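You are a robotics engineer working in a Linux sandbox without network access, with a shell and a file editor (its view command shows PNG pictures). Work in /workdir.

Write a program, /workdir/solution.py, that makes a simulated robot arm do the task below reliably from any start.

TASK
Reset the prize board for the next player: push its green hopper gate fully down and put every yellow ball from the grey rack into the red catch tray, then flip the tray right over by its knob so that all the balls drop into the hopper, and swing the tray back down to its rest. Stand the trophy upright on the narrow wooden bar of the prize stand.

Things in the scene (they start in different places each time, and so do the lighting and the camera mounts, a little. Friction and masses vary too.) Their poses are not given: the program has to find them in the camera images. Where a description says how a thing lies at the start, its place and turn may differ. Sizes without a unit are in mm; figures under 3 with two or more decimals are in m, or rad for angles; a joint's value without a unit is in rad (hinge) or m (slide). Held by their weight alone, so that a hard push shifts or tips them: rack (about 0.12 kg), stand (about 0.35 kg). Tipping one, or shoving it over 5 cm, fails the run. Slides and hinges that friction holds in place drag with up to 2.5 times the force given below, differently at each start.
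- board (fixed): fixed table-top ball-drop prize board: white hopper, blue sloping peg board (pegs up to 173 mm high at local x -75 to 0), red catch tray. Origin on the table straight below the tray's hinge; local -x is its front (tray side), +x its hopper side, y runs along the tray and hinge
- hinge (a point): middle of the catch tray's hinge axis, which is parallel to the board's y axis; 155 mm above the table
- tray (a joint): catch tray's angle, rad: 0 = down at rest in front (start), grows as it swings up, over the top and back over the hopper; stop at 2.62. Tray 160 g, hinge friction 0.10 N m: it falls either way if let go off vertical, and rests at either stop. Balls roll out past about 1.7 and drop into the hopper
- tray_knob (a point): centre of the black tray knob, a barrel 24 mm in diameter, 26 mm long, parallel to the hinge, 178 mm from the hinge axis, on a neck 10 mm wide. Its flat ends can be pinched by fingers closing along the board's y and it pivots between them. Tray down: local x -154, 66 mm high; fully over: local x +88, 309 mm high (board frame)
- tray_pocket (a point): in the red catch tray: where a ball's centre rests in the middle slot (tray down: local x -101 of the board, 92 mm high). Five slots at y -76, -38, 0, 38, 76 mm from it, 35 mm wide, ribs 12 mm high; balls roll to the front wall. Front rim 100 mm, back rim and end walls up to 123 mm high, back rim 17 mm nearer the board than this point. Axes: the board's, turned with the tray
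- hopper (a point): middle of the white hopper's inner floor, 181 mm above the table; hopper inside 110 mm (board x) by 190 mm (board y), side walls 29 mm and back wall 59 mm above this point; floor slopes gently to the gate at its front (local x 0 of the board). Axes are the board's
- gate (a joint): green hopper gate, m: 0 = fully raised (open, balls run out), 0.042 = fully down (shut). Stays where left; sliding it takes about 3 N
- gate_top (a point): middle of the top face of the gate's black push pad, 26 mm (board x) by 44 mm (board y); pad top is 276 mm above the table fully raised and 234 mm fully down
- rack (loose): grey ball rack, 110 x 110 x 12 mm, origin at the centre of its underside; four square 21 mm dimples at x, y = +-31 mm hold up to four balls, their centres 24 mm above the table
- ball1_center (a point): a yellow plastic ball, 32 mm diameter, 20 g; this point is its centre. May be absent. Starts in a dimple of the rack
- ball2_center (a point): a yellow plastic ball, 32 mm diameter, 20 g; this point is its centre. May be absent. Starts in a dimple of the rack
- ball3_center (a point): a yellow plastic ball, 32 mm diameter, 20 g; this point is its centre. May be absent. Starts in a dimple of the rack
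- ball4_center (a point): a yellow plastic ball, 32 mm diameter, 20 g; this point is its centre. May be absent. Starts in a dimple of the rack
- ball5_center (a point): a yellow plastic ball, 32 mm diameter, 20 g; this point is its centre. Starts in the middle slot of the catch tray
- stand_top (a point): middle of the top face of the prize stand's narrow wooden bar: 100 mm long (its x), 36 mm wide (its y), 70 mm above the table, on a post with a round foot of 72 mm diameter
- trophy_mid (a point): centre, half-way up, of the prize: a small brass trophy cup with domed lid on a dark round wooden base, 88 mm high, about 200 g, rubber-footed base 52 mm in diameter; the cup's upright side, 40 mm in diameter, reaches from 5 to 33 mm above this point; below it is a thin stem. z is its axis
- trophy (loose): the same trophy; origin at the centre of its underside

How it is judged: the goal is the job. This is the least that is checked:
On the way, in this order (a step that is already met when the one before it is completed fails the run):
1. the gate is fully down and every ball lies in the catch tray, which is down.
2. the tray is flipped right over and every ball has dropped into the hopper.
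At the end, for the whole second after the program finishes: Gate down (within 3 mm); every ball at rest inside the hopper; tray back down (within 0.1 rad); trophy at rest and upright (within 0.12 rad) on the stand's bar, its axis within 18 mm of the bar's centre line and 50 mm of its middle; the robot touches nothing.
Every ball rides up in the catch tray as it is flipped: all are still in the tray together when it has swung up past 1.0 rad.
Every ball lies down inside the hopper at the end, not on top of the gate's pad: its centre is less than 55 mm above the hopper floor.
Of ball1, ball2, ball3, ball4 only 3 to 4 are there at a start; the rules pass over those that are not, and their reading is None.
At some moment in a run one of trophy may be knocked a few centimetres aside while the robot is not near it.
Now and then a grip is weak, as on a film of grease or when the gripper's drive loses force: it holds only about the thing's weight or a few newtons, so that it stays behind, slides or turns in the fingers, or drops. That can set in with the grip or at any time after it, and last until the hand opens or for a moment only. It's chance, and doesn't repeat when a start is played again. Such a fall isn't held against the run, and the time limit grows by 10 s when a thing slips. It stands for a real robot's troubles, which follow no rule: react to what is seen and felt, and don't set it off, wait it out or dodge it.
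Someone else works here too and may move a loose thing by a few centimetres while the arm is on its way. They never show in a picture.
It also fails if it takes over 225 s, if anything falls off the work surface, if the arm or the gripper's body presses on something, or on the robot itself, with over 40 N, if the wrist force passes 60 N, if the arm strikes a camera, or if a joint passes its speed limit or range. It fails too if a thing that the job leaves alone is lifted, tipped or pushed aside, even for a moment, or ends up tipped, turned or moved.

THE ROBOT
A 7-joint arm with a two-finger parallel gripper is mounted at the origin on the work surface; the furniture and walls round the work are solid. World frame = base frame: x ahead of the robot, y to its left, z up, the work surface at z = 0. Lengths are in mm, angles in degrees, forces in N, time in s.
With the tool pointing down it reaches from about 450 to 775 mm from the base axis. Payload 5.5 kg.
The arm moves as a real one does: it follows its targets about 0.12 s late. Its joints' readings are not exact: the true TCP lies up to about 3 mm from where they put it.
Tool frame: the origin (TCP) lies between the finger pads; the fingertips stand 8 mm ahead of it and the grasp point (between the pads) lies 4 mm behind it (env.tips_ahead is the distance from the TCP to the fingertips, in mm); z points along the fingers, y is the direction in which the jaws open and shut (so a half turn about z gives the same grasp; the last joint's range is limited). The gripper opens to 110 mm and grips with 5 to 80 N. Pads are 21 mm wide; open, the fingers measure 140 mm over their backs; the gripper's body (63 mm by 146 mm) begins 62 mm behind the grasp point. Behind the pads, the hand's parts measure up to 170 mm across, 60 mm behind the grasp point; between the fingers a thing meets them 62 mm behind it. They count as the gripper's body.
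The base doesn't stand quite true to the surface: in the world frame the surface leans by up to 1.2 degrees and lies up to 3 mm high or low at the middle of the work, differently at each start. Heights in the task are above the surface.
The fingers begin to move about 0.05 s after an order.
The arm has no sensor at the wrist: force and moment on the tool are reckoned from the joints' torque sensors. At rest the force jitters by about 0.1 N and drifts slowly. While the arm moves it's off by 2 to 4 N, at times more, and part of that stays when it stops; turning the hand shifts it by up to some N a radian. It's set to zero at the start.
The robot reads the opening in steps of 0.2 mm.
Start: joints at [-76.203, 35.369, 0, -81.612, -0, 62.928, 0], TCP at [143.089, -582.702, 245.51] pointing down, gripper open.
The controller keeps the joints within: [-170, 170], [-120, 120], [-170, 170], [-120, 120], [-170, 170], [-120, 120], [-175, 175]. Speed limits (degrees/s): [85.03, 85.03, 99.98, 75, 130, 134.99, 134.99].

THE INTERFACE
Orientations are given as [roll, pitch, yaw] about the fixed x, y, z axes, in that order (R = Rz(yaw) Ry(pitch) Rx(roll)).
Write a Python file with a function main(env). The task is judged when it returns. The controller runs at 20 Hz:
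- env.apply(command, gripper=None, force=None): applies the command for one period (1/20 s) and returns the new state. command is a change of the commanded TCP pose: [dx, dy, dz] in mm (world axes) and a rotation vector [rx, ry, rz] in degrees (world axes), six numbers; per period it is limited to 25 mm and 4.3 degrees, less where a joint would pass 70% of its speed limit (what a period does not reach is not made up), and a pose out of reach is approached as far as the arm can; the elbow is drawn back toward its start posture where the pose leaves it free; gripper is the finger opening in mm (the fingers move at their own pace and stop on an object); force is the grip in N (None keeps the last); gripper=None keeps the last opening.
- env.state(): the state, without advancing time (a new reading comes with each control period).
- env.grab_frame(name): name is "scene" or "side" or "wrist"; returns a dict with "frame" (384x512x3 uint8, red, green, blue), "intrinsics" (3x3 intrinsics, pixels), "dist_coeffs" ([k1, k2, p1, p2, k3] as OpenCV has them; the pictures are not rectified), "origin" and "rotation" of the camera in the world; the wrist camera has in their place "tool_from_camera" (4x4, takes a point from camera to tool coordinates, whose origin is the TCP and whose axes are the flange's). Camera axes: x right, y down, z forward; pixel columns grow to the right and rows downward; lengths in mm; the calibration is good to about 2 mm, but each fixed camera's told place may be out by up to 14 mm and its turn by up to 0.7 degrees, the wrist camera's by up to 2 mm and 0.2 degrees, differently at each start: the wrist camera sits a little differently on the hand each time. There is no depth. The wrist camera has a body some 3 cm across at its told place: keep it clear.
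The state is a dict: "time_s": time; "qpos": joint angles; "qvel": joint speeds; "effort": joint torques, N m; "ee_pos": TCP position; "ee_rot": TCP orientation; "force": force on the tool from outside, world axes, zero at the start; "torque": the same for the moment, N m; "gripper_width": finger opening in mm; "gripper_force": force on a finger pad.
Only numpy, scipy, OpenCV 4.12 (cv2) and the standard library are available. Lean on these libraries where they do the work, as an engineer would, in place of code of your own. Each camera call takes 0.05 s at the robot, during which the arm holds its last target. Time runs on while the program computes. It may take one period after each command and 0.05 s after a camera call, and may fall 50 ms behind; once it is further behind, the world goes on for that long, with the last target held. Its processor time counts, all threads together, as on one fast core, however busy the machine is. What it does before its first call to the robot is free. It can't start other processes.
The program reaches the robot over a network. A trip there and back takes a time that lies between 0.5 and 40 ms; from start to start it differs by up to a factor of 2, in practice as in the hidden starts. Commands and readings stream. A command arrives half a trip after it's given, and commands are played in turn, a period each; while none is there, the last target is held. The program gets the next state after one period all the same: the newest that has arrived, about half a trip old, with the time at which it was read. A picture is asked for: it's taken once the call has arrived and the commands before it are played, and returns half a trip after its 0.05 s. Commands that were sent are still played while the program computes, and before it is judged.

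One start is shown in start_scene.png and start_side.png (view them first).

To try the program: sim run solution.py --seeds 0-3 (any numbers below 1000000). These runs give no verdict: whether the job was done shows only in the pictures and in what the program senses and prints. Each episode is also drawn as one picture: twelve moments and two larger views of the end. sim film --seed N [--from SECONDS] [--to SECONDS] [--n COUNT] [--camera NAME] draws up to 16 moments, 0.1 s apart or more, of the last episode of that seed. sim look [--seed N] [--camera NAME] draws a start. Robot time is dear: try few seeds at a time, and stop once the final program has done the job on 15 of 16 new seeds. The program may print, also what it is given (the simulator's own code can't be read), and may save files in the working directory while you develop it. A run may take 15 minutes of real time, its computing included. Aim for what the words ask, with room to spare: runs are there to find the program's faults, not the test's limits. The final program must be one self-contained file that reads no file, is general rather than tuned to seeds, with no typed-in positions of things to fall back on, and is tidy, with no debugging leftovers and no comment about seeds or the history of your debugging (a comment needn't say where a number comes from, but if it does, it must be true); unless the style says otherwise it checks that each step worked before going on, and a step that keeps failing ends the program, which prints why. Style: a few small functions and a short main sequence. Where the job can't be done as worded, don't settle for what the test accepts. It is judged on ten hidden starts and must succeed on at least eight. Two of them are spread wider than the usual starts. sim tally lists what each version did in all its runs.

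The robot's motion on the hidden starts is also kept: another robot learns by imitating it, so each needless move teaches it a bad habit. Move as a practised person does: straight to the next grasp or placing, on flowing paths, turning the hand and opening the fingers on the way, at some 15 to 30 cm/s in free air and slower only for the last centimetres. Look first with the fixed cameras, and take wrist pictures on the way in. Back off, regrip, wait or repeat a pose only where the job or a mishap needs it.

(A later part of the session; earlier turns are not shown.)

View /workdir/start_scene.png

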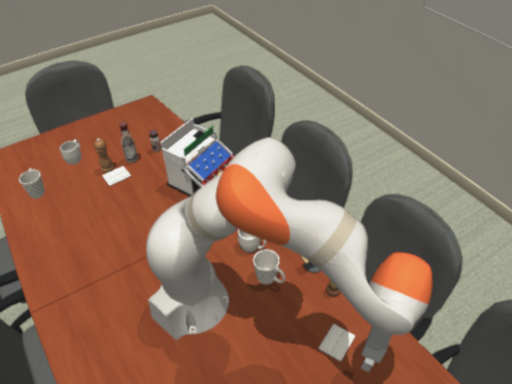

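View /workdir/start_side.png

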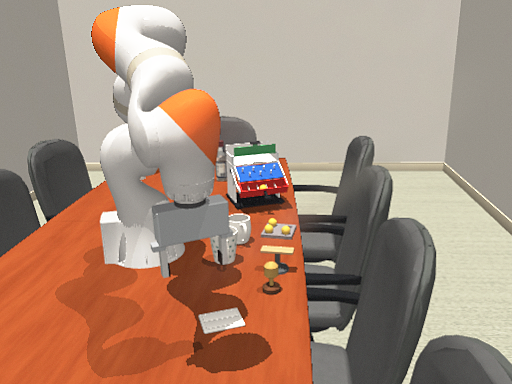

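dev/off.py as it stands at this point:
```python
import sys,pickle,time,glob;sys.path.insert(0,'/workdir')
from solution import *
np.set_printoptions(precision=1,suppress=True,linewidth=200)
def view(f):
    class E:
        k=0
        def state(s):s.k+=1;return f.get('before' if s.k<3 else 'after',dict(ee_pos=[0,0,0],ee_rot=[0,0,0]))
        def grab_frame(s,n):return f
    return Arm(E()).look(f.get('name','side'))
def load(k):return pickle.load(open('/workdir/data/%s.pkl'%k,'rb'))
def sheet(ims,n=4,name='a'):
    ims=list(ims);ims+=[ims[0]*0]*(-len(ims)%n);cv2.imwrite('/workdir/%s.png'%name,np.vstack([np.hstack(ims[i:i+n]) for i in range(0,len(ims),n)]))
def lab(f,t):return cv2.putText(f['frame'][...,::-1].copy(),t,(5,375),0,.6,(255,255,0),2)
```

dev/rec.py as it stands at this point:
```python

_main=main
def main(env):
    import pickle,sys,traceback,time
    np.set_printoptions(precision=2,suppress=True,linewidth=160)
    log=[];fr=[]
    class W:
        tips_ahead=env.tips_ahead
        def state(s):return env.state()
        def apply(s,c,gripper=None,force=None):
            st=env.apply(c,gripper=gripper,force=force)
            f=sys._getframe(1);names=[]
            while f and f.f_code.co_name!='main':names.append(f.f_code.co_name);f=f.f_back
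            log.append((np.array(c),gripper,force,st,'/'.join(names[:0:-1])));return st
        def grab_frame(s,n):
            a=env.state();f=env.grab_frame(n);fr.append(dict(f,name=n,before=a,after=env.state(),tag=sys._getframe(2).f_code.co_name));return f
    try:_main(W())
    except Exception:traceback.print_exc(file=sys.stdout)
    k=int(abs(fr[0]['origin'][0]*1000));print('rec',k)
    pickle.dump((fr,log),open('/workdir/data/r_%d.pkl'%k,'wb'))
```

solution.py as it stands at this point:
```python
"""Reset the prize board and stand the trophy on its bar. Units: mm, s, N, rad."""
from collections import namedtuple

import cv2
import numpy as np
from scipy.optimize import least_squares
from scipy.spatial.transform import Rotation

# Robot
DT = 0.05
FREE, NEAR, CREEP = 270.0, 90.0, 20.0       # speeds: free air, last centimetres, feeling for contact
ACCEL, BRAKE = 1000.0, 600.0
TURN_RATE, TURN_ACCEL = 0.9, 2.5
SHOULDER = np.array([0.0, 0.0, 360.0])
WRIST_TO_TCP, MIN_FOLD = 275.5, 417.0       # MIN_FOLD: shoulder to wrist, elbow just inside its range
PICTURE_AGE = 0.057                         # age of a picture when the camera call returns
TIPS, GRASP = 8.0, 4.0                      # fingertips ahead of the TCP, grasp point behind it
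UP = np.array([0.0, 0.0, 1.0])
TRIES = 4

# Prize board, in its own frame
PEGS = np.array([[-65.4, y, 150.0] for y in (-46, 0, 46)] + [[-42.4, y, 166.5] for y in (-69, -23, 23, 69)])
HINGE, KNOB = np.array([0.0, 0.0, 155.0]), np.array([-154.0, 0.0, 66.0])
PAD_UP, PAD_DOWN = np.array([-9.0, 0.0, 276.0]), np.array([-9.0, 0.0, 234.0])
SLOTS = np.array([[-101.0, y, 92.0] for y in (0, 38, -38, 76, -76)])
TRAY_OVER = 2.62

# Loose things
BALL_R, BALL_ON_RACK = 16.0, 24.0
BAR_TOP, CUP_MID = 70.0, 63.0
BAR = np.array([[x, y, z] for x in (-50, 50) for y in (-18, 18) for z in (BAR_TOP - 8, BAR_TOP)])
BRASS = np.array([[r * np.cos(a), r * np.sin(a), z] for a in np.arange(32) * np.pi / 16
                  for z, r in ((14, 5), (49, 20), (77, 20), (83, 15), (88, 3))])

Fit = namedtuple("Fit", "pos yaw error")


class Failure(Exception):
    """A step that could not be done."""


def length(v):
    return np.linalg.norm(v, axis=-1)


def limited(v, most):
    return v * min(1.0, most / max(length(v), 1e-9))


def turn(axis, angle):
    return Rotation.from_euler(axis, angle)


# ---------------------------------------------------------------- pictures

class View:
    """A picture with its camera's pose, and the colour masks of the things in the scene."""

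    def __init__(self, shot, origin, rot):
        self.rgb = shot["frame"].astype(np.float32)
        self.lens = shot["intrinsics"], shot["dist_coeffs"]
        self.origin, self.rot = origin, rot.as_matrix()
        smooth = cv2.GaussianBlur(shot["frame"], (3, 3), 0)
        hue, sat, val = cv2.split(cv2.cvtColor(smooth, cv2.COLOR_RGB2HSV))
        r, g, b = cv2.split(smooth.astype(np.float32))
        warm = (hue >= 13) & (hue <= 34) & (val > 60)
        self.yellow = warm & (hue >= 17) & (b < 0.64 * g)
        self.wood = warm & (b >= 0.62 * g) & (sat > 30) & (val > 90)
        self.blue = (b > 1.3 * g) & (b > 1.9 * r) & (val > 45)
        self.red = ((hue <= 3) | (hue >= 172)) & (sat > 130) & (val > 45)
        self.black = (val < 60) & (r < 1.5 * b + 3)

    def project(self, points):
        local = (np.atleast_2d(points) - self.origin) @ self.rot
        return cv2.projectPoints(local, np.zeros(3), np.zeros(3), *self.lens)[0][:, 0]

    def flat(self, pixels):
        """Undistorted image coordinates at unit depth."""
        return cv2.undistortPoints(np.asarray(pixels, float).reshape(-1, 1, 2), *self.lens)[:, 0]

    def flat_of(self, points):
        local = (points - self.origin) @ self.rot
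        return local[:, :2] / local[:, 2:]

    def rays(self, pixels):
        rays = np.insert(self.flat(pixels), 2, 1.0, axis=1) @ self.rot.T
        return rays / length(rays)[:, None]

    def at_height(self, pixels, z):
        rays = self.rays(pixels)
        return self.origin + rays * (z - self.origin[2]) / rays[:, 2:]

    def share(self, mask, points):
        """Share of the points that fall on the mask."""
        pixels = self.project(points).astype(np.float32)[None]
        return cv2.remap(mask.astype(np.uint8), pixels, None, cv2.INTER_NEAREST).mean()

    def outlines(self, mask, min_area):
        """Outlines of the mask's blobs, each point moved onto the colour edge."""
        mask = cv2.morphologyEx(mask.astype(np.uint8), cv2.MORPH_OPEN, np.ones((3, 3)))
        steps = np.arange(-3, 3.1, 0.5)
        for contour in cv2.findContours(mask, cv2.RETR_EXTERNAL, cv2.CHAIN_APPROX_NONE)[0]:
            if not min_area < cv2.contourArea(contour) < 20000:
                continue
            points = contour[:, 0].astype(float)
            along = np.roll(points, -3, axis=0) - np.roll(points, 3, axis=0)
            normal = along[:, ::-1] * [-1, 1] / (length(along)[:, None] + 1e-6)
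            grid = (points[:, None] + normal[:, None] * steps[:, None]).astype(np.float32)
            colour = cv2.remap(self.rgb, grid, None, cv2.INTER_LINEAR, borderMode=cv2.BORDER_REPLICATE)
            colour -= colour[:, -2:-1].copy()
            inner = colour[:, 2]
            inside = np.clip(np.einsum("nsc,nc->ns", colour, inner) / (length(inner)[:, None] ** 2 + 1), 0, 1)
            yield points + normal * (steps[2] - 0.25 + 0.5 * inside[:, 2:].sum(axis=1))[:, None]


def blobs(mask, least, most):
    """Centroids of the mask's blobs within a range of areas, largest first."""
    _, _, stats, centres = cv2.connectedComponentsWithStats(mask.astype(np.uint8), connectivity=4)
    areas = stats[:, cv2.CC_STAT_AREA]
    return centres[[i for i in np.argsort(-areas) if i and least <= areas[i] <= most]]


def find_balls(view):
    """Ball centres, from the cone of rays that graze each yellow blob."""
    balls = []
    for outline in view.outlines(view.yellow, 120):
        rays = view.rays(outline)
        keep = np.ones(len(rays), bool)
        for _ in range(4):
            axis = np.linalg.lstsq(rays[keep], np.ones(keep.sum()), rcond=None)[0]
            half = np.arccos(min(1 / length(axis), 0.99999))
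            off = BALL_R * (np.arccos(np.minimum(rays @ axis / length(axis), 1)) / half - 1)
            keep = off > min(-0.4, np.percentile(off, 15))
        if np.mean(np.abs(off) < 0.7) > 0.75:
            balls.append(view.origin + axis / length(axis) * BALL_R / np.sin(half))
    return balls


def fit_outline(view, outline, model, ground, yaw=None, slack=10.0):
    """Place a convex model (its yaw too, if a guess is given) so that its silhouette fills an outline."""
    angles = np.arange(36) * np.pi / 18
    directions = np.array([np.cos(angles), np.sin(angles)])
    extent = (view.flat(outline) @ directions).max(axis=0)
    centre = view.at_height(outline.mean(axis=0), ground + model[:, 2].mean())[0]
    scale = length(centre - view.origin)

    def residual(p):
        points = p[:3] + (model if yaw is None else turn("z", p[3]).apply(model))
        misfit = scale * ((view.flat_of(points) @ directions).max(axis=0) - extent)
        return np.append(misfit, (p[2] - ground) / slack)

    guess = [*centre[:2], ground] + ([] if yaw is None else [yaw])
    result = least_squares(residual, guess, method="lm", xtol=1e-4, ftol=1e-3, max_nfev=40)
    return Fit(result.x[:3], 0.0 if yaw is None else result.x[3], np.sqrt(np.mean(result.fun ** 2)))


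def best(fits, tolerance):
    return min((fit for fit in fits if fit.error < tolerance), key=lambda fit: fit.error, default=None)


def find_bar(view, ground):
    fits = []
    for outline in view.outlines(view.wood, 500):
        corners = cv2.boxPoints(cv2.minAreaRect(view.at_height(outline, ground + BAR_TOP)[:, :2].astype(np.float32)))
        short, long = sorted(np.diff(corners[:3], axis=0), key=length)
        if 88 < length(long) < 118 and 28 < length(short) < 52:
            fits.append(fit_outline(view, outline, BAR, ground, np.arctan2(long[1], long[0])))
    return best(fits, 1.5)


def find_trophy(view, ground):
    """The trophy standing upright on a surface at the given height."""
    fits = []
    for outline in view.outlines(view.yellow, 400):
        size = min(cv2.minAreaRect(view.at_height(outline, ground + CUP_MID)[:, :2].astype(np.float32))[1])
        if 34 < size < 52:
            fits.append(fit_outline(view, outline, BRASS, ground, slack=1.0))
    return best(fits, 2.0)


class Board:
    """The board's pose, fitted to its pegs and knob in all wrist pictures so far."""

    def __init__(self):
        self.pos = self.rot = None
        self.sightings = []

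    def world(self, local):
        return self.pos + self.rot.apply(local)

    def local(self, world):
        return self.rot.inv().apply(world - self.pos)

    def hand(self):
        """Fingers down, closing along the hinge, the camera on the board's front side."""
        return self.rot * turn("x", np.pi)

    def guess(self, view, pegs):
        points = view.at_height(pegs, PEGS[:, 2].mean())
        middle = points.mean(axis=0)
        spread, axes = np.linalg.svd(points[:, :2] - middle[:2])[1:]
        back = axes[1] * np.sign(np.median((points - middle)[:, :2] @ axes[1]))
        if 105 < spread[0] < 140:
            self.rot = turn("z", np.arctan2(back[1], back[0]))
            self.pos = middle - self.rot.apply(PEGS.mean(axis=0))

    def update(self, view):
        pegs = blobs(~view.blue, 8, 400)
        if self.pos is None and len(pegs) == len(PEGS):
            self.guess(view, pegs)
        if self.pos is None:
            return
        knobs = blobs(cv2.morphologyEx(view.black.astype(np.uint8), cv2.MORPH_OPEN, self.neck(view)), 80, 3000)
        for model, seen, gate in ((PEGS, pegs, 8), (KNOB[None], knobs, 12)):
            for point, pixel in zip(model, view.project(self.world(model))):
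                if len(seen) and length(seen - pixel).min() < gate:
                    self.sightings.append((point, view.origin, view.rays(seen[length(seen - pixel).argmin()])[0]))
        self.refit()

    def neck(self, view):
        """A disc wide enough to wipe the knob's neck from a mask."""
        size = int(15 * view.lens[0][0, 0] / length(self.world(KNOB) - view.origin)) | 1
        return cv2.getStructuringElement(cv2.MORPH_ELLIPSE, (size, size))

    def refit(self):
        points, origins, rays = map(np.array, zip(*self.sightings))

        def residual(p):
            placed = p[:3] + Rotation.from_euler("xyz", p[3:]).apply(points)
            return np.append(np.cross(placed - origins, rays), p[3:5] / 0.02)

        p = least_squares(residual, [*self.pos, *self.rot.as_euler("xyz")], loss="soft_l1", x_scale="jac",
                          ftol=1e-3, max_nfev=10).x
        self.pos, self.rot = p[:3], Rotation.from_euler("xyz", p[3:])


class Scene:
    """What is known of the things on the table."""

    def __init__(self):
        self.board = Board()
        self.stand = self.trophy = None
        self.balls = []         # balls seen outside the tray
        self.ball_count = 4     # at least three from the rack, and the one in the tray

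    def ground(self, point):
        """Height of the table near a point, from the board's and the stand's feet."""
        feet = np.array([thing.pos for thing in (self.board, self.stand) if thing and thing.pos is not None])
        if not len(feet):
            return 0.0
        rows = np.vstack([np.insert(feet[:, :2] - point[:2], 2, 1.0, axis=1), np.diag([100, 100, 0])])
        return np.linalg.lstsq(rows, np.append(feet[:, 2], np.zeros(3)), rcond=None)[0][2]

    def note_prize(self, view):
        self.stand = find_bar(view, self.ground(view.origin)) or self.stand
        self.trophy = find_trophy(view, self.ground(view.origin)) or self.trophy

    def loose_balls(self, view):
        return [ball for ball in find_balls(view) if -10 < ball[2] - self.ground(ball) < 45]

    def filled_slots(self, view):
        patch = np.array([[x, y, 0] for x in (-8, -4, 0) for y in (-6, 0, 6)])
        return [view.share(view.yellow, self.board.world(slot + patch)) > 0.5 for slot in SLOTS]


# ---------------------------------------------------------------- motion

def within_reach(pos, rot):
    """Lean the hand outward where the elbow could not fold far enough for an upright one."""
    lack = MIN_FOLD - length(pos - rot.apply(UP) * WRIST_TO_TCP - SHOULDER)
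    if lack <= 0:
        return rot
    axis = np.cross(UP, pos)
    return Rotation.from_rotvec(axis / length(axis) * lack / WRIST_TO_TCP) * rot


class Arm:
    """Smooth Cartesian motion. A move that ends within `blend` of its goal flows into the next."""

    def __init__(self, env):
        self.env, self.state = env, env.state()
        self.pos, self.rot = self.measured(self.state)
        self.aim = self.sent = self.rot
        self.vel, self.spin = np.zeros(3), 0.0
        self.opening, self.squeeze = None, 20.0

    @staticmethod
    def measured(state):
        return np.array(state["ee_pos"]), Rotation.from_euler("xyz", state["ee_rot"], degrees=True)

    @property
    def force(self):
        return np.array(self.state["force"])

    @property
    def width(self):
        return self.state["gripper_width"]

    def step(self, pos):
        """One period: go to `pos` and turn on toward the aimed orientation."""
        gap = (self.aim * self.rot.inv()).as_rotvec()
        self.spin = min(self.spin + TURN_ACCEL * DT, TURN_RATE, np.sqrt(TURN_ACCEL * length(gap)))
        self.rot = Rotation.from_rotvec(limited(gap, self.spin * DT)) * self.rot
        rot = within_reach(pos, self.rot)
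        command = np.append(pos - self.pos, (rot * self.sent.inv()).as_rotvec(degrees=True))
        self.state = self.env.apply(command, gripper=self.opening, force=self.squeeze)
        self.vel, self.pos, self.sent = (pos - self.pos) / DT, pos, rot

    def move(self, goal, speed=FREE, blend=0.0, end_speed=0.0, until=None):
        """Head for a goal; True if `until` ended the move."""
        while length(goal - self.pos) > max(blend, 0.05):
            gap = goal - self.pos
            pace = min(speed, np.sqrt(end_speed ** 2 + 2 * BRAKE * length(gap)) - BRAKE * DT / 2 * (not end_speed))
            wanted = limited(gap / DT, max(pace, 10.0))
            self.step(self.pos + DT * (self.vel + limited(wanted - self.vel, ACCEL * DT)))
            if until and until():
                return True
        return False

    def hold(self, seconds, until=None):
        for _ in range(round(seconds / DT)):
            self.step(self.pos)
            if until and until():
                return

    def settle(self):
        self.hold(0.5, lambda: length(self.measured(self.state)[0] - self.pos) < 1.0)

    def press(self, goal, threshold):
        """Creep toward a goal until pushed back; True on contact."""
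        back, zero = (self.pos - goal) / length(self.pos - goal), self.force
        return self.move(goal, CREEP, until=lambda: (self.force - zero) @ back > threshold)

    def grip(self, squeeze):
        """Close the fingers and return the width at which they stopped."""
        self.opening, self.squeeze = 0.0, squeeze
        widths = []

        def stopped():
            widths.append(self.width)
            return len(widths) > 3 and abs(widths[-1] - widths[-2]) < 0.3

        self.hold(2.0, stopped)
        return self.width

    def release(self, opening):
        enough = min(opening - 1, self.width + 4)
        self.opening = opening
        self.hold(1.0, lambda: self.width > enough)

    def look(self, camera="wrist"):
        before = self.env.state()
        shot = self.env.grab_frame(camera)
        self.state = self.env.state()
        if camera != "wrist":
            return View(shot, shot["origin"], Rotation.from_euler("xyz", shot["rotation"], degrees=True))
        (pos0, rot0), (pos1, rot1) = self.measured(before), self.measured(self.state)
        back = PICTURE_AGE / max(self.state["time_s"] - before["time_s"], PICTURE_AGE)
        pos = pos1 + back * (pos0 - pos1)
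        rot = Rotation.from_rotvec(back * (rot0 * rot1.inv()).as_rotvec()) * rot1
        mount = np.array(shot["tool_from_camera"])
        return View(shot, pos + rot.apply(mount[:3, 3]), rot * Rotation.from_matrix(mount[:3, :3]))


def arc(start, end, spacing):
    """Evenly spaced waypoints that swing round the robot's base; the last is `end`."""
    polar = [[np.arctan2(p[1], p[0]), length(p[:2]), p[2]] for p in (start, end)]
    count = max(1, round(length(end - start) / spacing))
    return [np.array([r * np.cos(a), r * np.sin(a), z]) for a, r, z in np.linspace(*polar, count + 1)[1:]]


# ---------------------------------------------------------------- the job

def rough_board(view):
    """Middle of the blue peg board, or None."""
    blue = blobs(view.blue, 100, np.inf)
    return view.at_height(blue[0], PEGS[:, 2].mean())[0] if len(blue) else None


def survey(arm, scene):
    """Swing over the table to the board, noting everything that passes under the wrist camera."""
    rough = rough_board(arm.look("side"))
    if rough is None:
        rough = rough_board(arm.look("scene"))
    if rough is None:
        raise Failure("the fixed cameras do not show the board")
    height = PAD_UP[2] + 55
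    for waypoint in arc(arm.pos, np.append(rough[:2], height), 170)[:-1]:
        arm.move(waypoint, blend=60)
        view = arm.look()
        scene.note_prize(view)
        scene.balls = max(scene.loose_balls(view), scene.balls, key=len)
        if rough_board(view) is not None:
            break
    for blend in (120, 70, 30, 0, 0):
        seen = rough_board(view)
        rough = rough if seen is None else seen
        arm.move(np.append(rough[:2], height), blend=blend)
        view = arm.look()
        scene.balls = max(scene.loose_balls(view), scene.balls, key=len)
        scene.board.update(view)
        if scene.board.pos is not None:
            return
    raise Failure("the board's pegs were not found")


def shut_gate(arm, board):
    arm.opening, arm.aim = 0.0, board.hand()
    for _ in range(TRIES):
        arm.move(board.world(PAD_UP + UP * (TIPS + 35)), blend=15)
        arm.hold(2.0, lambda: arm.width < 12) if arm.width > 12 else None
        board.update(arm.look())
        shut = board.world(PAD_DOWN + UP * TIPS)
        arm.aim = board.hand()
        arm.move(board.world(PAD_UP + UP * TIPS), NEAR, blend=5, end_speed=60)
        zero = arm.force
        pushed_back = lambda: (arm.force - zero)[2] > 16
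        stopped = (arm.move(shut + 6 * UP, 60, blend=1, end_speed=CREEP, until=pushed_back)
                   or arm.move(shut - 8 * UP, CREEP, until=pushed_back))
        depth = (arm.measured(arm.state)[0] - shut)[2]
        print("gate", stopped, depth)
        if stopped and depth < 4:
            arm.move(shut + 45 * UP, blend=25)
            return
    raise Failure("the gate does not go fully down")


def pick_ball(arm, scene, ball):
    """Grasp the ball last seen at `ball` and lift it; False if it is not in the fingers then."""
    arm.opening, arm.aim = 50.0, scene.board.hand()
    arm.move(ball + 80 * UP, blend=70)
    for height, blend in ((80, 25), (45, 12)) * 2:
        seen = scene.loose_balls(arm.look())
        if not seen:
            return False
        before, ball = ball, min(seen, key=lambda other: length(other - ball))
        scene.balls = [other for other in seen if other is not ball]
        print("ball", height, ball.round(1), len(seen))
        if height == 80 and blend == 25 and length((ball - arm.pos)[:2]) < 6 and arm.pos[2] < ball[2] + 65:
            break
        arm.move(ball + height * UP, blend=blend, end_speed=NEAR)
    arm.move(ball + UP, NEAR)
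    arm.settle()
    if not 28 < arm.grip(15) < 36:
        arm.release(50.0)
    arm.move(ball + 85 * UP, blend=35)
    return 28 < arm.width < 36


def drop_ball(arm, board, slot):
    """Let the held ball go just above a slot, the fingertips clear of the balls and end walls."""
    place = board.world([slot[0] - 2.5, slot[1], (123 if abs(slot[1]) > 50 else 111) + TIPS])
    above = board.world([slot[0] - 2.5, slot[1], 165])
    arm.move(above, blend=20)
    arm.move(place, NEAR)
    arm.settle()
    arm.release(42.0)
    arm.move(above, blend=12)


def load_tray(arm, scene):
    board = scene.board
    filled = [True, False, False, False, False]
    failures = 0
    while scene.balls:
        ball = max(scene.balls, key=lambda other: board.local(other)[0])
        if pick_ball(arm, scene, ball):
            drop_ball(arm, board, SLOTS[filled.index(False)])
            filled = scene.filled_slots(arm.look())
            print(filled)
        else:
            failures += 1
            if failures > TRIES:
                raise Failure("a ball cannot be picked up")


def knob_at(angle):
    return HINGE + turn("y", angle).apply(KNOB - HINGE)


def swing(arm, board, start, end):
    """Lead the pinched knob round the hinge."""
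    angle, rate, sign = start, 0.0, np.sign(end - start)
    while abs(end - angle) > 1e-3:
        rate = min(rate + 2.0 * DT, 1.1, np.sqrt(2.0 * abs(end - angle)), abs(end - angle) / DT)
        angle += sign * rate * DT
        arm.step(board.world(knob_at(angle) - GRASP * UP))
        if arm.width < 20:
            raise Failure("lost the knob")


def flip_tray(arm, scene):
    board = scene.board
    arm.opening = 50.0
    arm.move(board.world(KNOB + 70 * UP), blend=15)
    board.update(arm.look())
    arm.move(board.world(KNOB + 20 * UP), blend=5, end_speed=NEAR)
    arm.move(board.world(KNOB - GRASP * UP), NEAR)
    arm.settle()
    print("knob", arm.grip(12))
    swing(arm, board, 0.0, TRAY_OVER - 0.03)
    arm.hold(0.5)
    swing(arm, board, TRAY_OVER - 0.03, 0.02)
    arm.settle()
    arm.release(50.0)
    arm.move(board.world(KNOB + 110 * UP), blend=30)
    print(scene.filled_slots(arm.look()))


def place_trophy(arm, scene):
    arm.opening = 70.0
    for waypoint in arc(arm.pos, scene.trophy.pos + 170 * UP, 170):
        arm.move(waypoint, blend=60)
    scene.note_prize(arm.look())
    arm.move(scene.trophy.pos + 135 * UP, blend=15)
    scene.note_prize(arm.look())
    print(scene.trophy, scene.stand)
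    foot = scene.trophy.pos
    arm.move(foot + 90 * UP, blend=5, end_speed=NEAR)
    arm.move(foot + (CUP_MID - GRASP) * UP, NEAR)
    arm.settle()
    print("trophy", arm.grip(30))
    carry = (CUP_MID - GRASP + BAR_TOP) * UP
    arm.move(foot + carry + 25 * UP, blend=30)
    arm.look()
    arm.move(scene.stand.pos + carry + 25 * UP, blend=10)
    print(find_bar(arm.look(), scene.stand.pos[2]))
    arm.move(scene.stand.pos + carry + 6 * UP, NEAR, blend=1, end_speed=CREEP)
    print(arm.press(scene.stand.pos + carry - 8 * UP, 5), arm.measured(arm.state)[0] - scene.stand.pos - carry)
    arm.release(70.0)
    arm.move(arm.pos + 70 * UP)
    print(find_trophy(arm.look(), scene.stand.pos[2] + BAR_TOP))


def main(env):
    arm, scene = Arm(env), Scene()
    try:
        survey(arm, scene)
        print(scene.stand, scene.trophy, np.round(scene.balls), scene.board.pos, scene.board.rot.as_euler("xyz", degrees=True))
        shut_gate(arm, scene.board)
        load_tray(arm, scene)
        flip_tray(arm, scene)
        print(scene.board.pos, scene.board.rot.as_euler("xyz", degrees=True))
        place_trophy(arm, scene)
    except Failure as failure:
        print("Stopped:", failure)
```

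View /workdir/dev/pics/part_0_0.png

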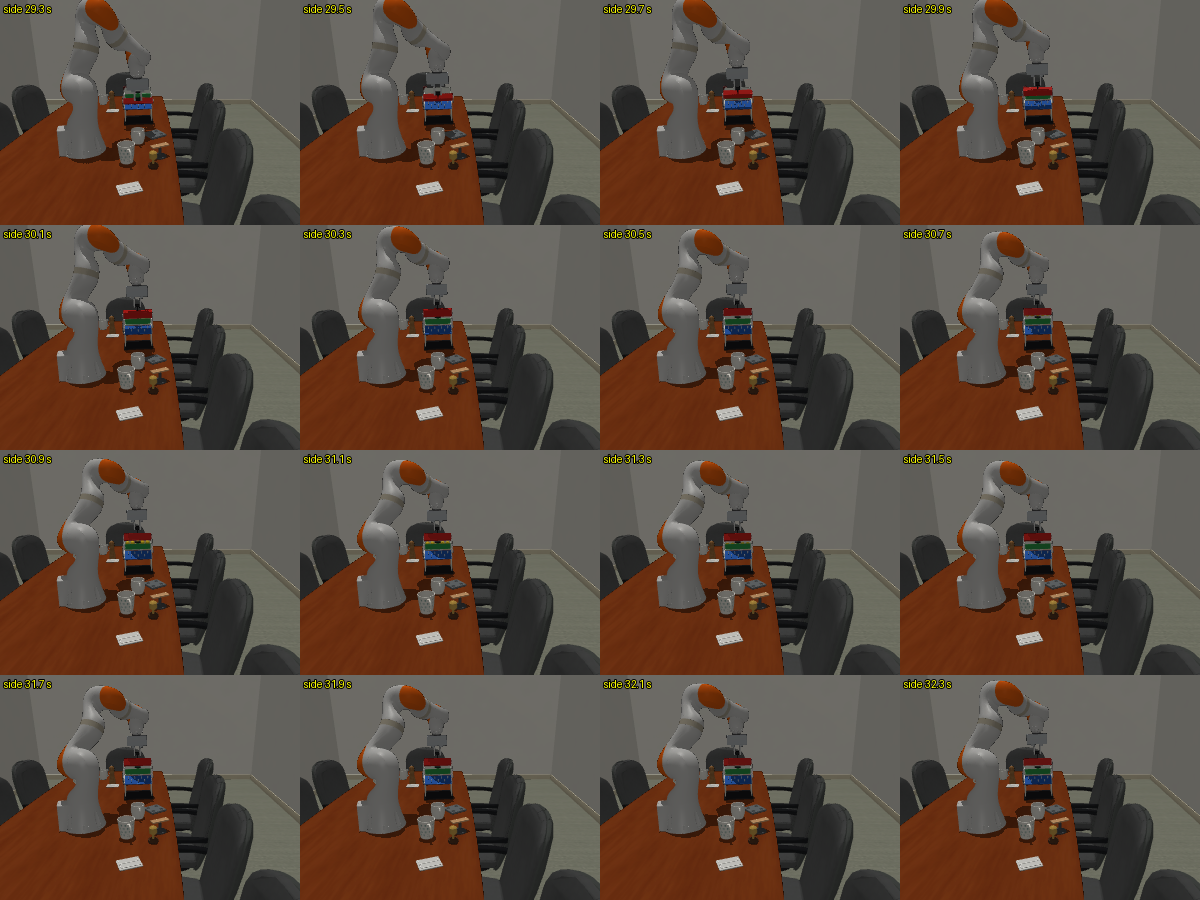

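```bash
cd /workdir; rm -rf dev/pics; cp solution.py dev/v1.py; python3 - <<'E'
s=open('solution.py').read()
def sub(a,b,new):
    global s
    i=s.index(a);j=s.index(b,i) if b else len(s);s=s[:i]+new+s[j:]
def rep(a,b):
    global s
    assert s.count(a)==1,a
    s=s.replace(a,b)
rep("270.0, 90.0, 20.0 ","270.0, 120.0, 10.0")
sub("TRAY_OVER =","Fit =",'''TRAY = np.array([[x, y, z] for x, z in ((-126, 99), (-112, 70), (-72, 94), (-84, 123)) for y in (-100, 100)])
TRAY_OVER = 2.62

# Loose things; the trophy's shapes are rings of (height, radius)
BALL_R = 16.0
BAR_TOP, BAR_MID, BAR_OUTLINE = 70.0, 64.0, (102, 38)
BRASS, TROPHY_BASE = (np.array([[r * np.cos(a), r * np.sin(a), z] for a in np.arange(32) * np.pi / 16 for z, r in rings])
                      for rings in ([(14, 5), (49, 20), (77, 20), (83, 15), (88, 3)], [(0, 30), (90, 26)]))
CUP_GRIP = 63.0 - GRASP                     # TCP above the trophy's underside when the pads are on the cup

''')
rep('''def __init__(self, shot, origin, rot):''','''def __init__(self, shot, origin, rot, tcp=None):''')
rep("self.origin, self.rot = origin, rot.as_matrix()","self.origin, self.rot, self.tcp = origin, rot.as_matrix(), tcp")
rep('''        self.black =''','''        self.table = (hue >= 5) & (hue <= 12) & (sat > 110)
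        self.white = (sat < 30) & (val > 110)
        self.black =''')
rep('''    def outlines(self''','''    def hull(self, points):
        """Mask of the points' silhouette."""
        corners = cv2.convexHull(self.project(points).round().astype(np.int32))
        return cv2.fillConvexPoly(np.zeros(self.red.shape, np.uint8), corners, 1) > 0

    def shows(self, point):
        """Whether a point lies well inside the part of a wrist picture that the hand leaves free."""
        (column, row), fingertips = self.project([point, self.tcp - TIPS * UP])
        return 35 < column < self.red.shape[1] - 35 and 35 < row < fingertips[1] - 30

    def outlines(self''')
sub("def best(","class Board",'''def find_trophy(view, ground):
    """The trophy standing upright, on the table or above it; None if not seen."""
    fits = [fit_outline(view, outline, BRASS, ground) for outline in view.outlines(view.yellow, 400)]
    fits = [fit for fit in fits if fit.error < 1.3 and fit.pos[2] > ground - 18]
    return min(fits, key=lambda fit: fit.error, default=None)


def find_bar(view, ground):
    """The stand, from a whole view of its bar; None if not seen."""
    for outline in view.outlines(view.wood, 500):
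        points = view.at_height(outline, ground + BAR_MID)[:, :2].astype(np.float32)
        corners = cv2.boxPoints(cv2.minAreaRect(points))
        short, long = sorted(np.diff(corners[:3], axis=0), key=length)
        if 92 < length(long) < 114 and 32 < length(short) < 52:
            return Fit(np.append(corners.mean(axis=0), ground), np.arctan2(long[1], long[0]), 0.0)
    return None


def track_bar(view, stand, trophy):
    """The stand near its last place, from what the hand and the trophy leave in sight of its bar."""
    labels = (view.wood.astype(np.float32) - view.table) * ~view.hull(trophy + TROPHY_BASE)
    corner = stand.pos + [-120, -120, BAR_MID] - view.origin
    plan_to_camera = view.rot.T @ np.column_stack([[1, 0, 0], [0, 1, 0], corner])
    maps = cv2.initUndistortRectifyMap(*view.lens, np.linalg.inv(plan_to_camera), np.eye(3), (241, 241), cv2.CV_32FC1)
    plan = cv2.remap(labels, *maps, cv2.INTER_LINEAR)       # seen from straight above, 1 mm per cell
    shifts = np.dstack(np.meshgrid(*[np.arange(-65, 66)] * 2)).reshape(-1, 2)
    fits = []
    for twist in np.arange(-20, 21, 4):
        box = cv2.boxPoints(((55, 55), BAR_OUTLINE, np.degrees(stand.yaw) + twist))
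        shape = cv2.fillConvexPoly(np.zeros((111, 111), np.float32), box.round().astype(np.int32), 1.0)
        cost = 2 * (length(shifts) + abs(twist)) - cv2.matchTemplate(plan, shape, cv2.TM_CCORR).ravel()
        fits.append(Fit(stand.pos + [*shifts[cost.argmin()], 0], stand.yaw + np.radians(twist), cost.min()))
    fit = min(fits, key=lambda fit: fit.error)
    return fit if fit.error < -250 else None


def swung(points, angle):
    """Points of the tray, in the board's frame, when it has swung up by an angle."""
    return HINGE + turn("y", angle).apply(points - HINGE)


def tray_angle(view, board):
    """The angle at which the tray and its knob best explain a picture; None if none does."""
    red = view.red | view.yellow
    ring = np.array([[8 * np.cos(a), y, 8 * np.sin(a)] for a in np.arange(8) * np.pi / 4 for y in (-9, 0, 9)])

    def match(angle):
        shape = view.hull(board.world(swung(TRAY, angle)))
        overlap = np.count_nonzero(shape & red) / max(np.count_nonzero(shape | view.red), 1)
        return overlap * (1 + view.share(view.black, board.world(swung(KNOB + ring, angle)))) / 2

    angle = max(np.linspace(0, TRAY_OVER, 34), key=match)
    angle = max(np.clip(angle + np.linspace(-0.06, 0.06, 9), 0, TRAY_OVER), key=match)
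    print("tray", angle, match(angle))
    return angle if match(angle) > 0.5 else None


''')
rep("def fit_outline(view, outline, model, ground, yaw=None, slack=10.0):","def fit_outline(view, outline, model, ground, yaw=None):")
rep('''        misfit = scale * ((view.flat_of(points) @ directions).max(axis=0) - extent)
        return np.append(misfit, (p[2] - ground) / slack)
''','''        return scale * ((view.flat_of(points) @ directions).max(axis=0) - extent)
''')
sub("class Scene","# -------",'''class Scene:
    """What is known of the things on the table."""

    def __init__(self):
        self.board = Board()
        self.stand = self.trophy = None
        self.trophy_foot = None                 # where the trophy last stood on the table
        self.balls = []                         # balls outside the tray
        self.filled = [True] + [False] * 4      # the tray's slots
        self.to_tip = 4                         # balls not yet in the hopper; raised if more are seen

    def ground(self, point):
        """Height of the table near a point, from a nearly level plane through the known feet."""
        feet = np.array([foot for foot in (self.board.pos, self.trophy_foot) if foot is not None])
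        if not len(feet):
            return 0.0
        rows = np.vstack([np.insert(feet[:, :2] - point[:2], 2, 1.0, axis=1), np.diag([100, 100, 0])])
        return np.linalg.lstsq(rows, np.append(feet[:, 2], np.zeros(3)), rcond=None)[0][2]

    def note_prize(self, view):
        """Update the stand and the trophy; return the trophy's position if it is in the picture."""
        trophy = find_trophy(view, self.ground(view.origin))
        if trophy:
            self.trophy = trophy.pos
            if trophy.pos[2] < self.ground(trophy.pos) + 18:
                self.trophy_foot = trophy.pos
        self.stand = find_bar(view, self.ground(view.origin)) or self.stand
        return trophy and trophy.pos

    def note_balls(self, view):
        """Update the balls outside the tray; return those in the picture."""
        seen = [ball for ball in find_balls(view) if -5 < ball[2] - self.ground(ball) < 45]
        self.balls = seen + [old for old in self.balls
                             if not view.shows(old) and all(length(old - new) > 40 for new in seen)]
        self.to_tip = max(self.to_tip, min(len(seen) + sum(self.filled), len(SLOTS)))
        return seen

    def note_tray(self, view):
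        patch = np.array([[x, y, 0] for x in (-8, -4, 0) for y in (-6, 0, 6)])
        self.filled = [view.share(view.yellow, self.board.world(slot + patch)) > 0.4 for slot in SLOTS]


''')
rep("max(pace, 10.0)","max(pace, CREEP)")
sub("    def settle","    def grip",'''    def settle(self):
        """Let the arm catch up, and make up for any motion that the controller held back."""
        goal, offset = self.pos, lambda: length(self.measured(self.state)[0] - self.pos)
        self.hold(0.5, lambda: offset() < 1.0)
        if offset() > 3.0:
            self.pos, self.sent = self.measured(self.state)
            self.move(goal, NEAR)

    def feel(self, expected, direction, threshold, speed=NEAR, beyond=10.0):
        """Go on until pushed back, creeping round the expected contact; True on contact."""
        zero = self.force

        def pushed():
            return (zero - self.force) @ direction > threshold

        if not (self.move(expected - 5 * direction, speed, blend=1, end_speed=CREEP, until=pushed)
                or self.move(expected + beyond * direction, CREEP, until=pushed)):
            return False
        lead = (self.pos - self.measured(self.state)[0]) @ direction
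        self.step(self.pos - (lead + 0.3) * direction)
        self.vel = np.zeros(3)
        return True

    def holds(self, size):
        return abs(self.width - size) < 4

''')
rep('''        """Close the fingers and return the width at which they stopped."""''','''        """Close the fingers until they stop."""''')
rep('''        self.hold(2.0, stopped)
        return self.width
''','''        self.hold(2.0, stopped)
''')
rep("rot * Rotation.from_matrix(mount[:3, :3]))","rot * Rotation.from_matrix(mount[:3, :3]), pos)")
sub("def rough_board",None,'''def rough_board(view):
    """Middle of the blue peg board, or None."""
    blue = blobs(view.blue, 100, np.inf)
    return view.at_height(blue[0], PEGS[:, 2].mean())[0] if len(blue) else None


def survey(arm, scene):
    """Swing over the table to the board, noting everything that passes under the wrist camera."""
    rough = rough_board(arm.look("side"))
    if rough is None:
        rough = rough_board(arm.look("scene"))
    if rough is None:
        raise Failure("the fixed cameras do not show the board")
    for _ in range(12):
        waypoint = arc(arm.pos, np.append(rough[:2], PAD_UP[2] + 55), 220)[0]
        arm.move(waypoint, blend=min(60, 0.6 * length(waypoint - arm.pos)))
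        view = arm.look()
        scene.note_prize(view)
        scene.note_balls(view)
        scene.board.update(view)
        if scene.board.pos is not None:
            return
        nearer = rough_board(view)
        rough = rough if nearer is None else nearer
    raise Failure("the board's pegs were not found")


def shut_gate(arm, board):
    """Push the gate's pad down with closed fingers until its stop is felt."""
    arm.opening, arm.aim = 0.0, board.hand()
    for _ in range(TRIES):
        arm.move(board.world(PAD_UP + UP * (TIPS + 35)), blend=15)
        board.update(arm.look())
        arm.aim, shut = board.hand(), board.world(PAD_DOWN + UP * TIPS)
        arm.move(board.world(PAD_UP + UP * (TIPS + 5)), NEAR, blend=5, end_speed=70)
        down = arm.feel(shut, -UP, 13, speed=70) and arm.pos[2] < shut[2] + 6
        print("gate", down, arm.pos - shut)
        arm.move(shut + 45 * UP, blend=25)
        if down:
            return
    raise Failure("the gate does not go fully down")


def clear_hand(view, blocked, target, hand, opening):
    """The least turn of the hand for which the open fingers come down on nothing."""
    fingers = np.array([[x, side * (opening / 2 + y), 0] for x in (-12, 0, 12) for y in (0, 9, 18) for side in (-1, 1)])
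    hands = [turn("z", np.radians(angle)) * hand for angle in (0, 25, -25, 50, 75, 100, 125)]
    return min(hands, key=lambda rot: max(view.share(blocked, target + rot.apply(fingers)), 0.08))


def close_in(arm, target, locate):
    """Come down over a thing, looking on the way. Returns its final place and picture, or None twice."""
    arm.move(target + 85 * UP, blend=55)
    for looks in range(2 * TRIES):
        view = arm.look()
        seen = locate(view, target)
        if seen is not None:
            if looks and length((seen - target)[:2]) < 6 and length((seen - arm.pos)[:2]) < 15:
                return seen, view
            target = seen
        elif looks:
            break
        arm.move(target + 50 * UP, blend=4 if looks else 14, end_speed=0 if looks else NEAR)
    return None, None


def grasp(arm, target, hand, size, squeeze):
    """Lower the open fingers round a thing and close them; False, with the fingers open, on a miss."""
    opening, arm.aim = arm.opening, hand
    while (hand * arm.rot.inv()).magnitude() > 0.15:
        arm.hold(DT)
    arm.move(target, NEAR)
    arm.settle()
    arm.grip(squeeze)
    if arm.holds(size):
        return True
    arm.release(opening)
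    return False


def under_tray(board, ball):
    x, y, _ = board.local(ball)
    return x > -162 and abs(y) < 185


def pick_ball(arm, scene):
    """Lift the ball nearest the tray; False if no ball is in the fingers then."""
    board = scene.board
    scene.balls.sort(key=lambda ball: board.local(ball)[0])
    arm.opening, arm.aim = 50.0, board.hand()
    ball, view = close_in(arm, scene.balls.pop(), lambda view, last: min(
        scene.note_balls(view), key=lambda ball: length(ball - last), default=None))
    if ball is None:
        return False
    if under_tray(board, ball):
        raise Failure("a ball has rolled under the board's tray, out of the hand's reach")
    scene.balls = [other for other in scene.balls if other is not ball]
    seat = ball + np.array([[20 * np.cos(a), 20 * np.sin(a), -12] for a in np.arange(16) * np.pi / 8])
    hand = board.hand()
    if view.share(view.table, seat) > 0.3:
        hand = clear_hand(view, ~(view.table | view.yellow), ball, hand, arm.opening)
    print("ball", ball, ball[2] - scene.ground(ball), board.local(ball), view.share(view.table, seat))
    held = grasp(arm, ball + 2 * UP, hand, 2 * BALL_R, 15)
    arm.move(ball + 90 * UP, blend=35)
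    arm.aim = board.hand()
    return held and arm.holds(2 * BALL_R)


def drop_ball(arm, scene):
    """Let the ball go just above a free slot, the fingertips clear of the other balls and the end walls."""
    board, (x, y, _) = scene.board, SLOTS[scene.filled.index(False)]
    above = board.world([x - 2.5, y, 165])
    if arm.move(above, blend=20, until=lambda: not arm.holds(2 * BALL_R)):
        return False
    while (arm.aim * arm.rot.inv()).magnitude() > 0.05:
        arm.hold(DT)
    arm.move(board.world([x - 2.5, y, TIPS + (123 if abs(y) > 50 else 112)]), NEAR)
    arm.settle()
    arm.release(42.0)
    arm.move(above, blend=12)
    scene.note_tray(arm.look())
    return True


def look_over_tray(arm, scene):
    """Rise until the tray and the table in front of it are in view, and count the balls again."""
    arm.opening, arm.aim = 100.0, scene.board.hand()
    arm.move(np.append(arm.pos[:2], max(arm.pos[2], 170)), blend=30)
    arm.move(scene.board.world([-160, 0, 270]))
    view = arm.look()
    scene.note_tray(view)
    scene.note_balls(view)


def search_balls(arm, scene):
    """Find strayed balls in the fixed cameras' pictures, and confirm them from above."""
    for camera in ("side", "scene"):
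        view = arm.look(camera)
        known = view.hull(scene.board.world(TRAY * [1, 1.1, 1]))
        for pixel in blobs(view.yellow & ~known, 20, 250):
            spot = view.at_height(pixel, BALL_R)[0]
            cup = scene.trophy is not None and length(view.project(scene.trophy + 65 * UP) - pixel) < 12
            if 330 < length(spot[:2]) < 760 and not cup:
                for waypoint in arc(arm.pos, spot * [1, 1, 0] + 320 * UP + 60 * arm.rot.apply([1, 0, 0]), 220):
                    arm.move(waypoint, blend=40)
                if scene.note_balls(arm.look()):
                    return


def load_tray(arm, scene):
    """Put every ball that lies about into the tray."""
    for _ in range(len(SLOTS) + 2 * TRIES):
        if not scene.balls and sum(scene.filled) < scene.to_tip:
            search_balls(arm, scene)
            if not scene.balls:
                print("A dropped ball is nowhere on the table; going on with the others.")
                scene.to_tip = sum(scene.filled)
                look_over_tray(arm, scene)
        if not scene.balls or all(scene.filled):
            return
        before = sum(scene.filled)
        if not (pick_ball(arm, scene) and drop_ball(arm, scene) and sum(scene.filled) > before):
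            print("A ball did not reach the tray; looking for it.")
            look_over_tray(arm, scene)
    raise Failure("the balls cannot all be put into the tray")


def pinch_knob(arm, board, angle):
    """Pinch the knob by its flat ends, from above; False on a miss."""
    arm.opening, arm.aim = 50.0, board.hand()
    arm.move(board.world(swung(KNOB, angle) + 70 * UP), blend=15)
    if angle == 0:
        board.update(arm.look())
    knob = board.world(swung(KNOB, angle))
    arm.move(knob + 30 * UP, blend=5, end_speed=NEAR)
    return grasp(arm, knob - GRASP * UP, board.hand(), 26, 14)


def swing(arm, board, start, end):
    """Lead the knob round the hinge, yielding to sideways and radial forces, until the stop is felt."""
    def on_arc(angle):
        return board.world(swung(KNOB, angle)) - GRASP * UP

    sign, angle, rate = (1 if end > 0 else -1), start, 0.0
    give, sideways = arm.pos - on_arc(start), board.rot.apply([0, 1, 0])
    near_end = end - 0.04 * sign
    while sign * (near_end - angle) > 1e-3:
        left = abs(near_end - angle)
        rate = min(rate + 2.5 * DT, 1.2, np.sqrt(2.5 * left), left / DT)
        angle += sign * rate * DT
        radial = board.rot.apply(swung(KNOB, angle) - HINGE) / length(KNOB - HINGE)
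        for axis in (sideways, radial):
            push = (arm.force - arm.free_force) @ axis
            give = give + 0.012 * axis * (push - np.clip(push, -4, 4))
        arm.step(on_arc(angle) + give)
        if not arm.holds(26):
            return False
    tangent = (on_arc(end + 0.01 * sign) - on_arc(end - 0.01 * sign))
    felt = arm.feel(on_arc(end) + give, tangent / length(tangent), 7, speed=50, beyond=18)
    print("swing", end, felt, board.rot.inv().apply(give), (arm.pos - on_arc(end) - give) @ tangent / length(tangent))
    return felt and arm.holds(26)


def find_tray(arm, board):
    """Let go of the knob, rise clear and see where the tray has come to rest."""
    arm.release(100.0)
    x, _, z = board.local(arm.pos)
    for lookout in ([x - 15, 0, z + 70], [x - 15, 0, 400], [10, 0, 400], [10, 0, 440]):
        arm.move(board.world(lookout))
        angle = tray_angle(arm.look(), board)
        if angle is not None:
            return angle if angle > 0.1 else 0.0
    raise Failure("the tray cannot be made out after its knob slipped")


def flip_tray(arm, scene):
    """Flip the tray over and bring it back; stops early if it falls back down before it has tipped."""
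    board, angle, tipped = scene.board, 0.0, False
    for _ in range(TRIES):
        if pinch_knob(arm, board, angle):
            if not tipped and swing(arm, board, angle, TRAY_OVER):
                tipped, angle = True, TRAY_OVER
                arm.hold(0.2)
            if tipped and swing(arm, board, angle, 0.0):
                arm.release(100.0)
                arm.move(board.world(KNOB + 130 * UP), blend=30)
                return True
        print("The tray's knob slipped.")
        angle = find_tray(arm, board)
        if angle == 0:
            look_over_tray(arm, scene)
            return tipped
    raise Failure("the tray's knob cannot be held")


def return_balls(arm, scene):
    """Load and flip the tray until no ball is left in it or beside it."""
    for _ in range(TRIES):
        load_tray(arm, scene)
        if flip_tray(arm, scene):
            view = arm.look()
            scene.note_tray(view)
            scene.to_tip = 0
            scene.note_balls(view)
            if not scene.to_tip:
                return
    raise Failure("the balls do not all drop into the hopper")


def search_prize(arm, scene):
    """Look from higher up, here and then along the table, until the trophy and the stand are both found."""
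    here = np.append(arm.pos[:2], 260)
    for turn_by in (0, 0.3, -0.3, -0.6):
        for waypoint in arc(arm.pos, turn("z", turn_by).apply(here), 220):
            arm.move(waypoint)
        if scene.note_prize(arm.look()) is not None and scene.stand:
            return
    raise Failure("the upright trophy and its stand are not both to be seen")


def pick_trophy(arm, scene):
    """Grip the trophy's cup from above and lift it; False if it is not in the fingers then."""
    arm.opening, arm.aim = 62.0, scene.board.hand()
    for waypoint in arc(arm.pos, scene.trophy + 170 * UP, 220)[:-1]:
        arm.move(waypoint, blend=60)

    def locate(view, _):
        foot = scene.note_prize(view)
        return None if foot is None else foot + CUP_GRIP * UP

    cup, view = close_in(arm, scene.trophy + CUP_GRIP * UP, locate)
    if cup is None:
        return False
    print("trophy", scene.trophy, scene.stand)
    blocked = view.white | (view.wood & ~view.hull(scene.trophy + TROPHY_BASE))
    held = grasp(arm, cup, clear_hand(view, blocked, cup, arm.aim, arm.opening), 39, 22)
    arm.move(np.append(cup[:2], scene.ground(cup) + CUP_GRIP + BAR_TOP + 40), blend=30)
    return held and arm.holds(39)


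def set_trophy_down(arm, scene):
    """Carry the trophy over the bar, lower it until it touches, let go and rise; False if that failed."""
    stand = scene.stand._replace(pos=np.append(scene.stand.pos[:2], scene.ground(scene.stand.pos)))
    shift = np.zeros(3)
    for _ in range(2 * TRIES):
        if arm.move(stand.pos + shift + (BAR_TOP + CUP_GRIP + 40) * UP, blend=8, until=lambda: not arm.holds(39)):
            return False
        view = arm.look()
        held = find_trophy(view, view.tcp[2] - CUP_GRIP)
        hang = max(CUP_GRIP, view.tcp[2] - held.pos[2] - 2) if held else CUP_GRIP
        last, stand = stand, track_bar(view, stand, view.tcp - hang * UP) or stand
        print("bar", stand, held and held.pos - view.tcp)
        if stand is last:
            shift = shift + 30 * arm.rot.apply([1, 0, 0])
        elif length((stand.pos - last.pos - shift)[:2]) < 10:
            break
        else:
            shift = np.zeros(3)
    else:
        raise Failure("the stand's bar cannot be made out under the trophy")
    scene.stand, rest = stand, stand.pos + (BAR_TOP + hang) * UP
    arm.move(rest + 20 * UP, NEAR, blend=3, end_speed=NEAR)
    touched = arm.feel(rest, -UP, 7)
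    print("touch", touched, arm.pos - rest)
    if not touched and arm.holds(39):
        raise Failure("the trophy does not touch the bar")
    arm.release(62.0)
    arm.move(rest + 75 * UP)
    return touched


def trophy_on_bar(arm, scene):
    view = arm.look()
    trophy = find_trophy(view, scene.stand.pos[2] + BAR_TOP)
    if not trophy:
        return False
    stand = track_bar(view, scene.stand, trophy.pos) or scene.stand
    along, across, height = turn("z", -stand.yaw).apply(trophy.pos - stand.pos)
    print("final", along, across, height, trophy.error)
    return abs(along) < 30 and abs(across) < 12 and abs(height - BAR_TOP) < 12


def place_trophy(arm, scene):
    if scene.trophy is None or scene.stand is None:
        search_prize(arm, scene)
    for _ in range(TRIES):
        if pick_trophy(arm, scene) and set_trophy_down(arm, scene) and trophy_on_bar(arm, scene):
            return
        print("The trophy did not reach the bar; looking for it.")
        arm.opening = 62.0
        search_prize(arm, scene)
    raise Failure("the trophy cannot be stood on the bar")


def main(env):
    arm, scene = Arm(env), Scene()
    try:
        survey(arm, scene)
        print(scene.stand, scene.trophy, len(scene.balls), scene.board.pos, scene.board.rot.as_euler("xyz", degrees=True))
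        shut_gate(arm, scene.board)
        return_balls(arm, scene)
        place_trophy(arm, scene)
        print("Done.")
    except Failure as failure:
        print("Stopped:", failure)
''')
rep('''        self.opening, self.squeeze = 0.0, squeeze
''','''        self.opening, self.squeeze, self.free_force = 0.0, squeeze, self.force
''')
rep('''        self.opening, self.squeeze = None, 20.0
''','''        self.opening, self.squeeze = None, 20.0
        self.free_force = self.force            # reading just before the last grip
''')
open('solution.py','w').write(s)
E
python3 - <<'E'
s=open('/workdir/dev/rec.py').read()
s=s.replace("""    try:_main(W())
""","""    made={}
    for cls in (Arm,Scene):
        def hook(cls=cls,init=cls.__init__):
            def f(self,*a):init(self,*a);made[cls.__name__]=self
            cls.__init__=f
        hook()
    try:_main(W())
""").replace("""    k=int(""","""    arm,sc=made['Arm'],made['Scene'];print('ended at',env.state()['time_s'],'max|F|',max((round(float(length(l[3]['force']))),l[4]) for l in log),'max q7',max(abs(l[3]['qpos'][6]) for l in log).round(),'min q4',min(l[3]['qpos'][3] for l in log).round())
    if sc.board.pos is not None:
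        arm.opening=110;arm.aim=sc.board.hand();arm.move(np.append(arm.pos[:2],300),blend=60)
        for w in arc(arm.pos,sc.board.world([60,0,370]),220):arm.move(w,400,blend=30)
        v=arm.look();arm.look('side');print('HOPPER',np.array([sc.board.local(b) for b in find_balls(v)]).round().tolist())
    k=int(""").replace("            f=sys._getframe(1)","            f=sys._getframe(1)").replace("st=env.apply(c,gripper=gripper,force=force)","gripper,force=inject(env,gripper,force,made);st=env.apply(c,gripper=gripper,force=force)")
s+="\ndef inject(env,g,f,made):return g,f\n"
open('/workdir/dev/rec.py','w').write(s)
E
cd dev; python3 -c "
from off import *
fr,log=load('r_100685');sc=Scene()
for i,f in enumerate(fr):
    if f['name']!='wrist':continue
    v=view(f);t=time.time();tr=sc.note_prize(v);b=sc.note_balls(v)
    if i in (5,6,7):sc.board.update(v)
    print(i,tr,sc.stand and sc.stand.pos,len(b),len(sc.balls),round((time.time()-t)*1000))
    if i in (7,11,24,25,26):t=time.time();tray_angle(v,sc.board);print(time.time()-t)
    if i in (30,31):
        for d in ([0,0,0],[30,20,0],[-20,-35,0]):
            t=time.time();print(track_bar(v,sc.stand._replace(pos=sc.stand.pos+d),tr),time.time()-t)
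"
```

```text
1 [ 346.6 -282.5   -8.5] None 0 0 7
2 [ 344.3 -288.2   -3.1] [ 403.5 -185.5   -3.1] 0 0 6
3 [ 342.4 -288.3   -4.8] [ 401.  -187.4   -4.8] 3 3 9
4 None [ 401.  -187.4   -4.8] 4 4 7
5 None [ 401.  -187.4   -4.8] 4 4 8
6 None [ 401.  -187.4   -4.8] 4 4 25
7 None [ 401.  -187.4   -4.8] 1 4 17
tray 0.015 0.7512960436562074
0.02719879150390625
8 None [ 401.  -187.4   -4.8] 4 4 19
9 None [ 401.  -187.4   -4.8] 4 4 17
10 None [ 401.  -187.4   -4.8] 4 4 16
11 None [ 401.  -187.4   -4.8] 1 3 16
tray 0.015 0.7682342272315067
0.02591562271118164
12 None [ 401.  -187.4   -4.8] 3 3 17
13 None [ 401.  -187.4   -4.8] 3 3 12
14 None [ 401.  -187.4   -4.8] 3 3 12
15 None [ 401.  -187.4   -4.8] 0 3 12
16 None [ 401.  -187.4   -4.8] 2 2 9
17 None [ 401.  -187.4   -4.8] 2 2 8
18 None [ 401.  -187.4   -4.8] 2 2 8
19 None [ 401.  -187.4   -4.8] 0 2 12
20 None [ 401.  -187.4   -4.8] 1 1 5
21 None [ 401.  -187.4   -4.8] 1 1 5
22 None [ 401.  -187.4   -4.8] 1 1 5
23 None [ 401.  -187.4   -4.8] 1 1 5
24 None [ 401.  -187.4   -4.8] 0 1 14
tray 0.03 0.7999090081892629
0.0262906551361084
25 None [ 401.  -187.4   -4.8] 0 1 14
tray 0.0 0.6142208774583964
0.02573847770690918
26 None [ 401.  -187.4   -4.8] 0 1 1
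tray 0.0 0.4371952244829326
0.02575087547302246
27 [ 343.6 -289.3   -2.7] [ 404.5 -186.7   -2.7] 0 1 5
28 [ 344.1 -288.6   -3.7] [ 406.7 -184.5   -4.3] 0 1 5
29 [ 342.9 -288.    45.8] [ 406.7 -184.5   -4.3] 0 1 6
30 [ 385.  -211.6   94.4] [ 406.7 -184.5   -4.3] 0 1 7
Fit(pos=array([ 405.7, -185.5,   -4.3]), yaw=np.float64(0.25922444462776184), error=np.float64(-382.3208648674413)) 0.013081789016723633
Fit(pos=array([ 405.7, -185.5,   -4.3]), yaw=np.float64(0.25922444462776184), error=np.float64(-310.2629247078381)) 0.013073205947875977
Fit(pos=array([ 405.7, -185.5,   -4.3]), yaw=np.float64(0.25922444462776184), error=np.float64(-307.2521677562107)) 0.012424707412719727
31 [ 398.  -190.7   69.7] [ 406.7 -184.5   -4.3] 0 1 7
Fit(pos=array([ 404.7, -186.5,   -4.3]), yaw=np.float64(0.25922444462776184), error=np.float64(-1166.5391906723826)) 0.013452291488647461
Fit(pos=array([ 404.7, -186.5,   -4.3]), yaw=np.float64(0.25922444462776184), error=np.float64(-1094.5300935660846)) 0.012192964553833008
Fit(pos=array([ 404.7, -186.5,   -4.3]), yaw=np.float64(0.25922444462776184), error=np.float64(-1097.016260405025)) 0.011908531188964844
```

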